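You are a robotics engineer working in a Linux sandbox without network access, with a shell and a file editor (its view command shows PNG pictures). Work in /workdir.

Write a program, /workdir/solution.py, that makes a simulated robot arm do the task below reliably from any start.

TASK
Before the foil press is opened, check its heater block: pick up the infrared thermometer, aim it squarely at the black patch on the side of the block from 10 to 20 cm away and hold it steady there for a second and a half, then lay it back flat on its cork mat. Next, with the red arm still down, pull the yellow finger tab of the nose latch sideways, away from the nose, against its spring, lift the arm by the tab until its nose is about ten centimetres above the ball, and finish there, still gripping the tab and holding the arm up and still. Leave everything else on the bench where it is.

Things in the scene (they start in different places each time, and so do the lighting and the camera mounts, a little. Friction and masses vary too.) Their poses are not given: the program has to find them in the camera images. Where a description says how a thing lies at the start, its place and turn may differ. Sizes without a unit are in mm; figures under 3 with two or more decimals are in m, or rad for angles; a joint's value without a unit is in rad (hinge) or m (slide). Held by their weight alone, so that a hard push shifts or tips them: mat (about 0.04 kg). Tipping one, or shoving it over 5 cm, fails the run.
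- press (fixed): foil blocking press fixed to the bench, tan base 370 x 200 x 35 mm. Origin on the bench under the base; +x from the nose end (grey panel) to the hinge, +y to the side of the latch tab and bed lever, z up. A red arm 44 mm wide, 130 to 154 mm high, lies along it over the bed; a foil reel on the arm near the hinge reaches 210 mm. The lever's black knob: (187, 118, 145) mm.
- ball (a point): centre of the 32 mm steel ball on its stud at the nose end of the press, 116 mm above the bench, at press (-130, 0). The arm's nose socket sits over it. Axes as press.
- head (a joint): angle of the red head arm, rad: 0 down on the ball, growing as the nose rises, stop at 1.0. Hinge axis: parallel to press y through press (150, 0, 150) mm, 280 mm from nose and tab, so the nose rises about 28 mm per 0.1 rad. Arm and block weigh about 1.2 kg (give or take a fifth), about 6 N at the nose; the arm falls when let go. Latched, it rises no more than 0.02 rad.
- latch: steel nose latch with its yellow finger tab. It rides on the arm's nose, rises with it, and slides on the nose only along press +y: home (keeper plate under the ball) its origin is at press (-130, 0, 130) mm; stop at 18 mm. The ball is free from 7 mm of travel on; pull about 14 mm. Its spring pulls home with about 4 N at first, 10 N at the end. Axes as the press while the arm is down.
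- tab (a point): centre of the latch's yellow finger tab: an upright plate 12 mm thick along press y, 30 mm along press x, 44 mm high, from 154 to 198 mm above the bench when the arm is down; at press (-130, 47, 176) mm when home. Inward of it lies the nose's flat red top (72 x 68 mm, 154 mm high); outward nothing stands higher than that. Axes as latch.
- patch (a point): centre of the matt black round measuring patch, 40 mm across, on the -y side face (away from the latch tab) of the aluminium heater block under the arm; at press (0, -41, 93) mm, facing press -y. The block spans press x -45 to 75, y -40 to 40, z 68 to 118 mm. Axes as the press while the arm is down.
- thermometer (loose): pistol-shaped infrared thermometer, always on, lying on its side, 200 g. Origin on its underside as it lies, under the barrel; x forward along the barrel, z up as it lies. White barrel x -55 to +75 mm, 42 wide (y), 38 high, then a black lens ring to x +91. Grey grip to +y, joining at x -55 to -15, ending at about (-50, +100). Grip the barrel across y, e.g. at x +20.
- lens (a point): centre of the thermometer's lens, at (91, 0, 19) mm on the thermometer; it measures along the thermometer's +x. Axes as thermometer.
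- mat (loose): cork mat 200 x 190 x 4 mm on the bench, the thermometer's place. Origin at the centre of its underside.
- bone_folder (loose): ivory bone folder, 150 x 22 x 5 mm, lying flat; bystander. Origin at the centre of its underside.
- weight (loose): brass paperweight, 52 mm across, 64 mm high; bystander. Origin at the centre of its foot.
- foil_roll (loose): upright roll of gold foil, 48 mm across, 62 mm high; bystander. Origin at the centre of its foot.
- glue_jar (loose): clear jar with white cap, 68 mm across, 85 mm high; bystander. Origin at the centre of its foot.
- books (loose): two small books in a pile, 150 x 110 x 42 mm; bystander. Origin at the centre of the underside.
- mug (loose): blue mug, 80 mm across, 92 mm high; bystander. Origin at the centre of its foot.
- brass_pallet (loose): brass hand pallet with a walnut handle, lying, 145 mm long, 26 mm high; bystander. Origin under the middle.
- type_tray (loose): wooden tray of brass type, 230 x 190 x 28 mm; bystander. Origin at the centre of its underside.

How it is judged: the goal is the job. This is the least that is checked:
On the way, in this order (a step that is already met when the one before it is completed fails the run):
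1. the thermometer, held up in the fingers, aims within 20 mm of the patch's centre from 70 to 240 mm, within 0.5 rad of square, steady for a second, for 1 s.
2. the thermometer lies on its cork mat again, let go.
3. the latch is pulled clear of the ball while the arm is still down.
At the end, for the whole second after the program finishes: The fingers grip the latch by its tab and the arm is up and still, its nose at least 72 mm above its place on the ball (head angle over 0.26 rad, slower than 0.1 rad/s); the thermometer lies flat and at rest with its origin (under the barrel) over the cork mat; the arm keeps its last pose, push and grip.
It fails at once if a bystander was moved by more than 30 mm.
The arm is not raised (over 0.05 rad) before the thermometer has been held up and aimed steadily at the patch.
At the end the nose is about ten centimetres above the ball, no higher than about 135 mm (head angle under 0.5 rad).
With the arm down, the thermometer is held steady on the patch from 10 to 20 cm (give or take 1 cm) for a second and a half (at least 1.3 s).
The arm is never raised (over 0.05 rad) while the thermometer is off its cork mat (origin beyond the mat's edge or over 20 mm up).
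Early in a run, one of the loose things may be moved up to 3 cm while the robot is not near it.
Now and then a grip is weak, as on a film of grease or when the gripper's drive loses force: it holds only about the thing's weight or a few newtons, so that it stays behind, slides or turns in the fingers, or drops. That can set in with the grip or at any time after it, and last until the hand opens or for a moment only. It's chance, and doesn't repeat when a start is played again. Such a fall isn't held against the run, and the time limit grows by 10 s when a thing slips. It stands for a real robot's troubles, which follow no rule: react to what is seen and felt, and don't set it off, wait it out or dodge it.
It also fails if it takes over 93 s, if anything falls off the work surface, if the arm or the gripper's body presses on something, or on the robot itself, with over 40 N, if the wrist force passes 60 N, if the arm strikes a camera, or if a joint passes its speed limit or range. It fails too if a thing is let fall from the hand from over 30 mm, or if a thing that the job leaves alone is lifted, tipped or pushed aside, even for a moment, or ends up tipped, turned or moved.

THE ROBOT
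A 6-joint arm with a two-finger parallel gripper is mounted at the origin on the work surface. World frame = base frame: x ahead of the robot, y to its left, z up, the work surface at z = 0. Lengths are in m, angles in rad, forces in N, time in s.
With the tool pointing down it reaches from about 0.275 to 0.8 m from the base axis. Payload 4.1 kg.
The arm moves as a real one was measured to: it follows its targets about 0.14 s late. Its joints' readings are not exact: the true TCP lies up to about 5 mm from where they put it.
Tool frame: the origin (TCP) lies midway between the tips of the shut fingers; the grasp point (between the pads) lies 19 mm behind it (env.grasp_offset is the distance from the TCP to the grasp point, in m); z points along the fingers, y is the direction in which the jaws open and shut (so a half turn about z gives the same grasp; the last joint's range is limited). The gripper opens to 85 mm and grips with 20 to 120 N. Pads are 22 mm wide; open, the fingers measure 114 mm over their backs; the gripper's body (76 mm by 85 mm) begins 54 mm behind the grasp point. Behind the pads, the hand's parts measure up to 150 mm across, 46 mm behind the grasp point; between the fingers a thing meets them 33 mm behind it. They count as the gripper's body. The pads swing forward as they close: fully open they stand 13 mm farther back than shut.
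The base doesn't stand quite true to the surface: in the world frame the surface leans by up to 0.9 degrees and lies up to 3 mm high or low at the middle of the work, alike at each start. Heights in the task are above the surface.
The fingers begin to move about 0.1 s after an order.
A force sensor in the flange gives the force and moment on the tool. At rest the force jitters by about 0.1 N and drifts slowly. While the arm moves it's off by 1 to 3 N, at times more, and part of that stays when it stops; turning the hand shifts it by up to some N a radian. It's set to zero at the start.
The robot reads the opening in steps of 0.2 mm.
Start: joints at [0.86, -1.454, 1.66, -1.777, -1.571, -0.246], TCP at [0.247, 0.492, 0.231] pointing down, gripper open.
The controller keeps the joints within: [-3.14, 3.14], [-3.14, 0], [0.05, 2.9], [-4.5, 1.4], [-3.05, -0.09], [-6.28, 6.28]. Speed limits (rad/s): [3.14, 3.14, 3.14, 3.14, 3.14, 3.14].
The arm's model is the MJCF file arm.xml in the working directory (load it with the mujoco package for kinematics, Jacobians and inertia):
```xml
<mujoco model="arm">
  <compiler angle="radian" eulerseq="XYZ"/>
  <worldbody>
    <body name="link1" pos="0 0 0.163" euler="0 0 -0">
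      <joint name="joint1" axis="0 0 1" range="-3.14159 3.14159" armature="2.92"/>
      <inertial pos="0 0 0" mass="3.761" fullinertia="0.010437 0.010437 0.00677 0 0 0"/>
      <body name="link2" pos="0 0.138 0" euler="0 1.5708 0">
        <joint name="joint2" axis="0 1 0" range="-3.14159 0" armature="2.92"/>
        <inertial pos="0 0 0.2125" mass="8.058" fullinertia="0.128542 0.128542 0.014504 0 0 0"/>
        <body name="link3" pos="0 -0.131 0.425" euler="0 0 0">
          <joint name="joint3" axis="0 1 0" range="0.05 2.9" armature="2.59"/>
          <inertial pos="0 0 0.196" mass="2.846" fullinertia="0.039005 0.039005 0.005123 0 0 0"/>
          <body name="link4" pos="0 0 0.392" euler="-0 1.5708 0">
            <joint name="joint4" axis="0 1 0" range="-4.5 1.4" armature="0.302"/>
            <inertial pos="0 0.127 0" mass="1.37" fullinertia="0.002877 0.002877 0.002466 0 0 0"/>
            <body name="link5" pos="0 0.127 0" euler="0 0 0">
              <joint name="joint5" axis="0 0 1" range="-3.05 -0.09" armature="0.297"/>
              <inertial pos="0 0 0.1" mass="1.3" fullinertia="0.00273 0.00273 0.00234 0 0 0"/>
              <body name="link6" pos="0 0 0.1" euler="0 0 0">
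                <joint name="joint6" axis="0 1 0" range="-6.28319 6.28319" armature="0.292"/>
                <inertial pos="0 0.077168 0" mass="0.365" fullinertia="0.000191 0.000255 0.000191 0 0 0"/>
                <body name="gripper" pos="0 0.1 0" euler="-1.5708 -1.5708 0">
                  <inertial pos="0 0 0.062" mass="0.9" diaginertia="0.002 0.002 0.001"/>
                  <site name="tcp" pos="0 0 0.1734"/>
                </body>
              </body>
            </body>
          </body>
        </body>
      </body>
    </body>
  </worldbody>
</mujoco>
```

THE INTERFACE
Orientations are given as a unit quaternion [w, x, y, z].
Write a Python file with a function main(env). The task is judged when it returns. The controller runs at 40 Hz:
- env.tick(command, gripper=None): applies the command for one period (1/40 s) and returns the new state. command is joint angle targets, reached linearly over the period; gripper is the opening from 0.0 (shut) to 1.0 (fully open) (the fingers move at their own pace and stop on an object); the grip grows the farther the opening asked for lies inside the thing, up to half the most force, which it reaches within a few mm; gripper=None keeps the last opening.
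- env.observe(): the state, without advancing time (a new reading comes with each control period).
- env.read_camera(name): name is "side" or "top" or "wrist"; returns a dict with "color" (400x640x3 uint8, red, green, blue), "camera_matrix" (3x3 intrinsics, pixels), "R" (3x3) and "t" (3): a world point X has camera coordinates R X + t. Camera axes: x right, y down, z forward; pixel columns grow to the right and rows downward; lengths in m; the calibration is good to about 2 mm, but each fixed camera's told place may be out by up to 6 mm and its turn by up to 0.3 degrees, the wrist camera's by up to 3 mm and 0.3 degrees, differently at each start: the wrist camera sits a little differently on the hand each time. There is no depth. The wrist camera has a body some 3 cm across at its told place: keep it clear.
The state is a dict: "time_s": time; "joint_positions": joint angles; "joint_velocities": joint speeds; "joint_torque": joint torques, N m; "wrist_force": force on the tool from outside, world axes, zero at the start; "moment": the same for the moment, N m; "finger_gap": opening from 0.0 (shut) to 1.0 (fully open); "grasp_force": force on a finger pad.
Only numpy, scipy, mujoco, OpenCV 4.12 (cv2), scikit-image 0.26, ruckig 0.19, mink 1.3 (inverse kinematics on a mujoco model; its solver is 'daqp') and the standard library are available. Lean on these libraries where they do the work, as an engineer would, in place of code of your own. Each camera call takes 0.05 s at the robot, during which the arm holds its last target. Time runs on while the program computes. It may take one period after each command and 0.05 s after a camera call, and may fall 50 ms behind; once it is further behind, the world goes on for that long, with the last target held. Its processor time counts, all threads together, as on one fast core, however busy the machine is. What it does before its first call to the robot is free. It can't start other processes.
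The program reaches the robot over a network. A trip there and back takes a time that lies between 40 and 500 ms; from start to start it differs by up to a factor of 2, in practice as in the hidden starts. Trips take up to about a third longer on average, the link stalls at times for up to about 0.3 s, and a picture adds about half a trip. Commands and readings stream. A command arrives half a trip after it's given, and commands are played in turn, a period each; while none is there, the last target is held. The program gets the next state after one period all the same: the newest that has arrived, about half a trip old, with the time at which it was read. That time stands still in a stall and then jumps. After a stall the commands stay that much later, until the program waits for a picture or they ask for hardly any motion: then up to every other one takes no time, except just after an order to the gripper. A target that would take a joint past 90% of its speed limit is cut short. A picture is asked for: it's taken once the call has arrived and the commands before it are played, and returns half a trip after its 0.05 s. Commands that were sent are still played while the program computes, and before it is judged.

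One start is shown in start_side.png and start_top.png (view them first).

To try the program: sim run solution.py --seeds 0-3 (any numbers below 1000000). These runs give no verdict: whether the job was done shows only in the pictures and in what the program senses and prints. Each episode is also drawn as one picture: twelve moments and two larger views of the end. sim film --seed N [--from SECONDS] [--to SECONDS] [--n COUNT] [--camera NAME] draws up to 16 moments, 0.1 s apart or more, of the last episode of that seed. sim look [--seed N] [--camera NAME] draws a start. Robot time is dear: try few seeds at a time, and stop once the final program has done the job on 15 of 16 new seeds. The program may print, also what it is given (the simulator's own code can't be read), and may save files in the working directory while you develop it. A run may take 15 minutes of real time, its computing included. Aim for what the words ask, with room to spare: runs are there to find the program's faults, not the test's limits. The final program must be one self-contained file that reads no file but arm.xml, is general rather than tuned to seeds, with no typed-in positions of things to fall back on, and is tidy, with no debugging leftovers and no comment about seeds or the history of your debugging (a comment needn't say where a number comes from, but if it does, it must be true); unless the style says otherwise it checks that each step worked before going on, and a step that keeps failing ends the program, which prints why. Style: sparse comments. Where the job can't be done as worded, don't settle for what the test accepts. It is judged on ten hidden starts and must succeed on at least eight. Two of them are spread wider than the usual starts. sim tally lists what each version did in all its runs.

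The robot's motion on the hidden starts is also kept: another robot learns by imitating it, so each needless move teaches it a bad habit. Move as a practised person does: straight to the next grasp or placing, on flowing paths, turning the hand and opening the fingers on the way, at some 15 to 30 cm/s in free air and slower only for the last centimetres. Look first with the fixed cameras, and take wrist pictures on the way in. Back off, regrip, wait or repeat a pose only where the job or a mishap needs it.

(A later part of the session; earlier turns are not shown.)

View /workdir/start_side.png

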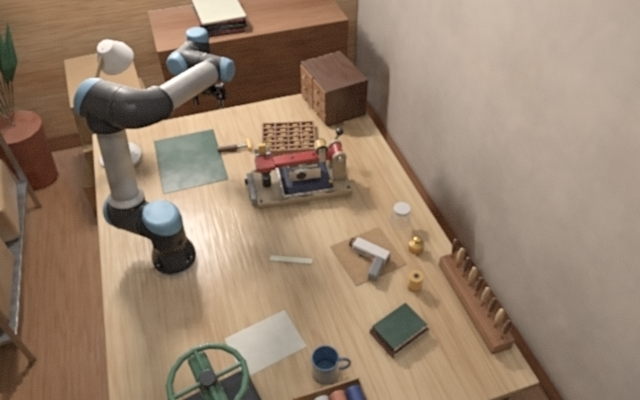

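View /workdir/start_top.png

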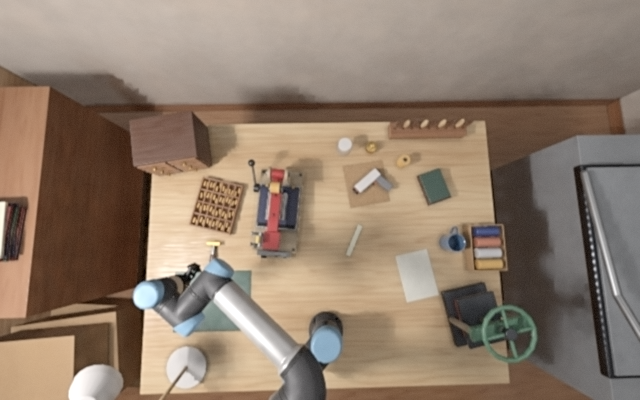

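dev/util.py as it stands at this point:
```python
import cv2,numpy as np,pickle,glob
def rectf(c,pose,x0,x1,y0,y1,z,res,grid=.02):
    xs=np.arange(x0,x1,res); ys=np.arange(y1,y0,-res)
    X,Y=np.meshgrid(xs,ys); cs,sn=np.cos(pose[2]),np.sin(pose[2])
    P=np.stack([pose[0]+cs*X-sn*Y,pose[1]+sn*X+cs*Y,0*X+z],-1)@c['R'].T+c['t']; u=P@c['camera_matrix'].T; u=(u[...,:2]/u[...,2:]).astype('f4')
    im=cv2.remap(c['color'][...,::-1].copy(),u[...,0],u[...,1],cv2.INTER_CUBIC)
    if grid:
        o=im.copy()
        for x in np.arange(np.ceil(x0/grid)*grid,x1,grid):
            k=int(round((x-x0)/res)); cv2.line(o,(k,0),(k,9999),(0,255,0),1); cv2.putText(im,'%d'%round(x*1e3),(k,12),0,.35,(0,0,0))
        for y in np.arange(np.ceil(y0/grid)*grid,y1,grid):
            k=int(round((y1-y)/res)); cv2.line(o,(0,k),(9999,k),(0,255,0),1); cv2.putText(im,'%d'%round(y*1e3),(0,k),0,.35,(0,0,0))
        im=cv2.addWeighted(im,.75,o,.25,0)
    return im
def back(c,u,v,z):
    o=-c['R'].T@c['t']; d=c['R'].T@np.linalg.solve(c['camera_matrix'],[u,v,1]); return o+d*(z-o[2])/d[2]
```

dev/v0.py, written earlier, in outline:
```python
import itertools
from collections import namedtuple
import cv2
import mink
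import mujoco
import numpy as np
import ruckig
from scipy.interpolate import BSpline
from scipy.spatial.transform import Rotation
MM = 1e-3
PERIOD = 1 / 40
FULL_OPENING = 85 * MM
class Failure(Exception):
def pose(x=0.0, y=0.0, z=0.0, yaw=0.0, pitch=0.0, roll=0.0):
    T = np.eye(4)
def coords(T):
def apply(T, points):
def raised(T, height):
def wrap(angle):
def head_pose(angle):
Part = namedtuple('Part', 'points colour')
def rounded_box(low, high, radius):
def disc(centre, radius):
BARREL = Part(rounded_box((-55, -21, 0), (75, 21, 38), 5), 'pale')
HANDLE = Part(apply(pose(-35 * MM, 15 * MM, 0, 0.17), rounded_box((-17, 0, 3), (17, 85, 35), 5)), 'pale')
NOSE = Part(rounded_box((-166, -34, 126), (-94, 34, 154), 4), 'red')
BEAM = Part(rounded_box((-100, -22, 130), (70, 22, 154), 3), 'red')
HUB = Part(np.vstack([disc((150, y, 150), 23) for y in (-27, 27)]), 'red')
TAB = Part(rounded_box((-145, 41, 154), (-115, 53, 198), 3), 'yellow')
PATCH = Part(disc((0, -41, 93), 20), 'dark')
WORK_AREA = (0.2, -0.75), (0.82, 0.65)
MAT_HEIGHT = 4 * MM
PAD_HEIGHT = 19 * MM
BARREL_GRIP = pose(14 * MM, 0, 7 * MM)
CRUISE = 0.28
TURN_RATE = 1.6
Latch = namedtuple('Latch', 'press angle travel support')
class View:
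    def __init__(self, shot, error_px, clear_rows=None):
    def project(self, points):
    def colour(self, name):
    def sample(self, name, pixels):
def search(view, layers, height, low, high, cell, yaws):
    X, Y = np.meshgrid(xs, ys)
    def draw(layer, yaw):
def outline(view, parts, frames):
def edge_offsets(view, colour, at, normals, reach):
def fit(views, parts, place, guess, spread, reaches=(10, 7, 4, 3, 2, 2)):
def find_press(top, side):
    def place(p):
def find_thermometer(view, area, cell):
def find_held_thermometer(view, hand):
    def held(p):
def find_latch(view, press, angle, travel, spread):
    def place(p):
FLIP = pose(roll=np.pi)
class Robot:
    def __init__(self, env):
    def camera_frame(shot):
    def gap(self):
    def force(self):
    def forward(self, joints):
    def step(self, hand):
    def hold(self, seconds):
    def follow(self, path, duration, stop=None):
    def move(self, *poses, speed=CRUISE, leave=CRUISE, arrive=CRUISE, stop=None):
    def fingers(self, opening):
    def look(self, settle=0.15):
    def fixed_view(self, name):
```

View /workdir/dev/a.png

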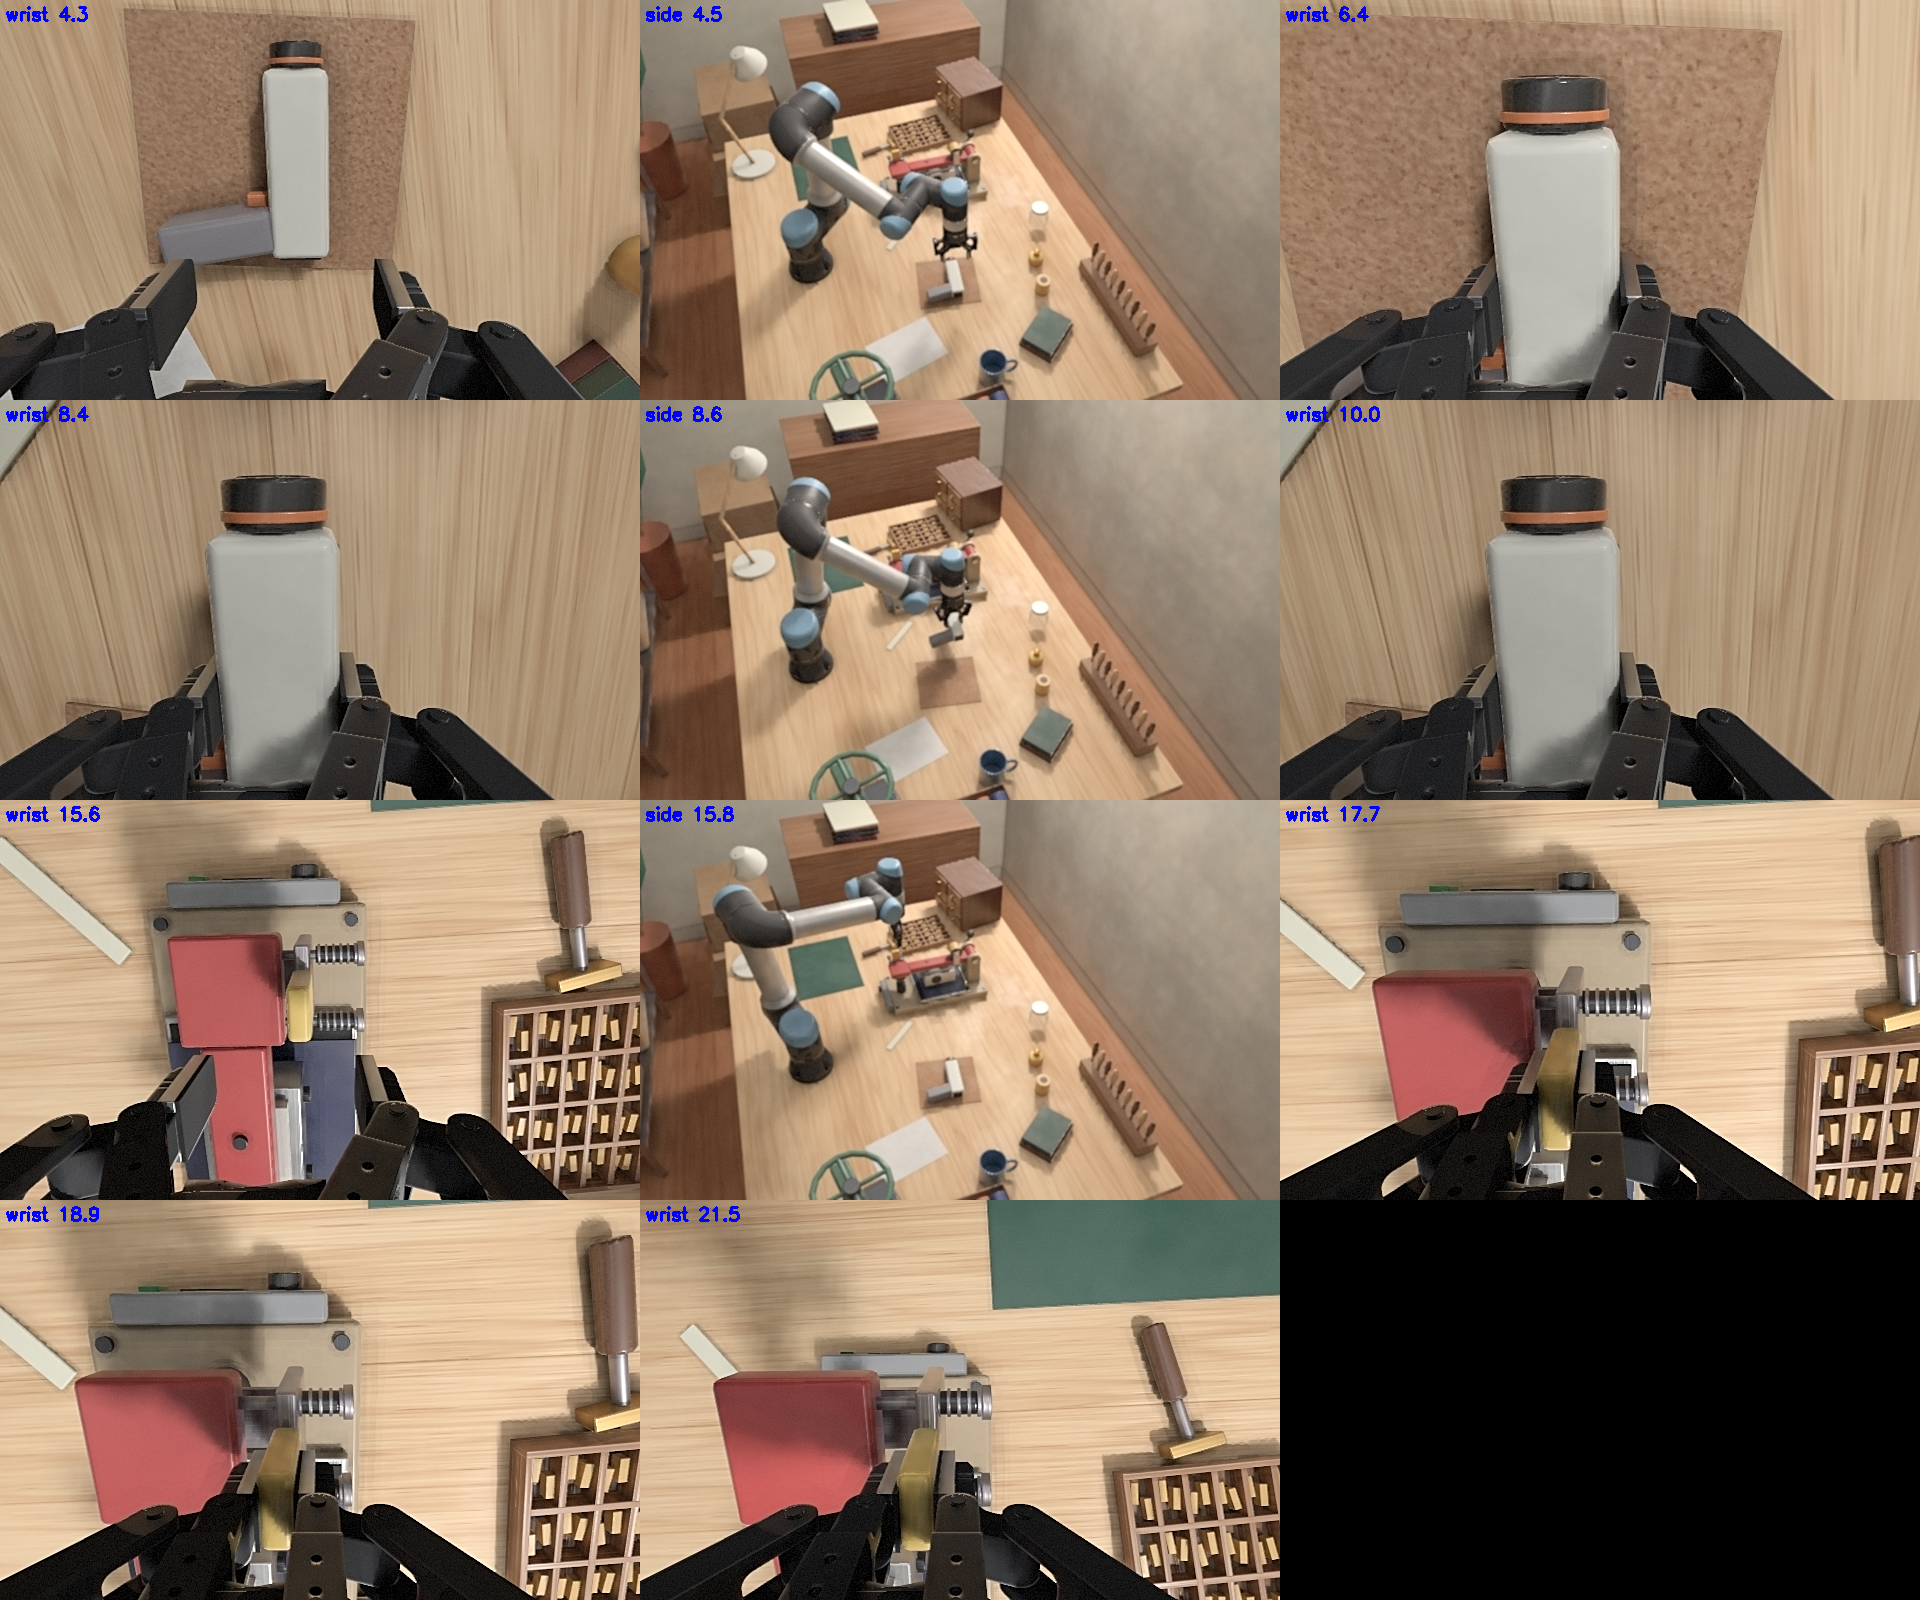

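```bash
cd /workdir; cat > dev/t2.py <<'E'
from util import *
from v0 import *
np.set_printoptions(precision=4,suppress=True,linewidth=160)
def overlay(v,parts,frames,box,scale=3,name=None):
    src=v.image.astype('u1')[...,::-1] if name is None else cv2.cvtColor(np.clip(v.colour(name)*560,0,255).astype('u1'),cv2.COLOR_GRAY2BGR)
    im=cv2.resize(src,None,fx=scale,fy=scale,interpolation=cv2.INTER_CUBIC)
    for k,p,n,at in outline(v,parts,frames):
        for a in at: cv2.circle(im,tuple(((a+.5)*scale-.5).round().astype(int)),1,(0,255,0),-1)
    x,y,w,h=[b*scale for b in box]; return im[y:y+h,x:x+w]
if __name__=='__main__':
    L=pickle.load(open(sorted(glob.glob('data/log*'))[0],'rb')); W=[c for n,t,k,c in L['shots'] if n=='wrist']
    V=[View(c,2,245) for c in W]
    press=pose(.514,.2092,0,-.048); rows=[]
    l=find_latch(V[5],press,0,0,(0.02, 0.02, 0.01, 0.04, 1e-4, 1e-4)); l2=find_latch(V[6],l.press,0,.003,(0.003, 0.003, 0.003, 0.01, 1e-4, 0.01))
    for v,l,box in((V[5],l,(140,110,210,160)),(V[6],l2,(90,150,210,160))):
        fr=[l.press,l.press,l.press@pose(y=l.travel)]
        rows.append(np.hstack([overlay(v,[NOSE,BEAM,TAB],fr,box,3,n) for n in(None,'red','yellow')]))
    arm=mink.Configuration(mujoco.MjModel.from_xml_path('arm.xml')); arm.update(L['ticks'][0][2]['joint_positions']); H=arm.get_transform_frame_to_world('tcp','site').as_matrix()@FLIP
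    mount=np.linalg.inv(Robot.camera_frame(W[0]))@H; print(mount)
    r=[]
    for i,n in((3,None),(3,'pale'),(2,'pale')):
        h=Robot.camera_frame(W[i])@mount
        r.append(overlay(V[i],[BARREL],[h@pose(-.0005,.0005,.0015)@np.linalg.inv(BARREL_GRIP)],(170,60,210,220),3,n))
    rows.append(np.hstack(r)); cv2.imwrite('dev/a.png',np.vstack(rows))
    for i in range(len(W)): print(coords(Robot.camera_frame(W[i])@mount))
E
python dev/t2.py
```

View /workdir/dev/a.png

```text
latch [0.0051 0.0026 0.0043 0.0123 0.     0.    ] 0.6179775280898876
latch [ 0.0005 -0.0044 -0.0066 -0.0004 -0.      0.0062] 0.8395061728395061
[[-0.0016 -1.      0.0009 -0.0143]
 [-0.9597  0.0018  0.2812  0.0293]
 [-0.2812 -0.0005 -0.9597  0.1581]
 [ 0.      0.      0.      1.    ]]
[ 0.2465  0.4916  0.2313  1.106   0.     -0.    ]
[ 0.4396 -0.2567  0.1443  1.4165 -0.0002  0.0003]
[ 0.4423 -0.2301  0.011   1.4138  0.0006 -0.0009]
[ 0.501  -0.0585  0.0809  1.5228 -0.0002  0.0006]
[ 0.501  -0.0584  0.0808  1.5228 -0.0002  0.0005]
[ 0.4014  0.2616  0.2383  3.0931 -0.0001  0.    ]
[0.3912 0.2675 0.1674 3.106  0.0002 0.0005]
[0.3915 0.2751 0.1674 3.1059 0.0002 0.0011]
[ 0.414   0.2741  0.2638  3.1057 -0.3571  0.0014]
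```

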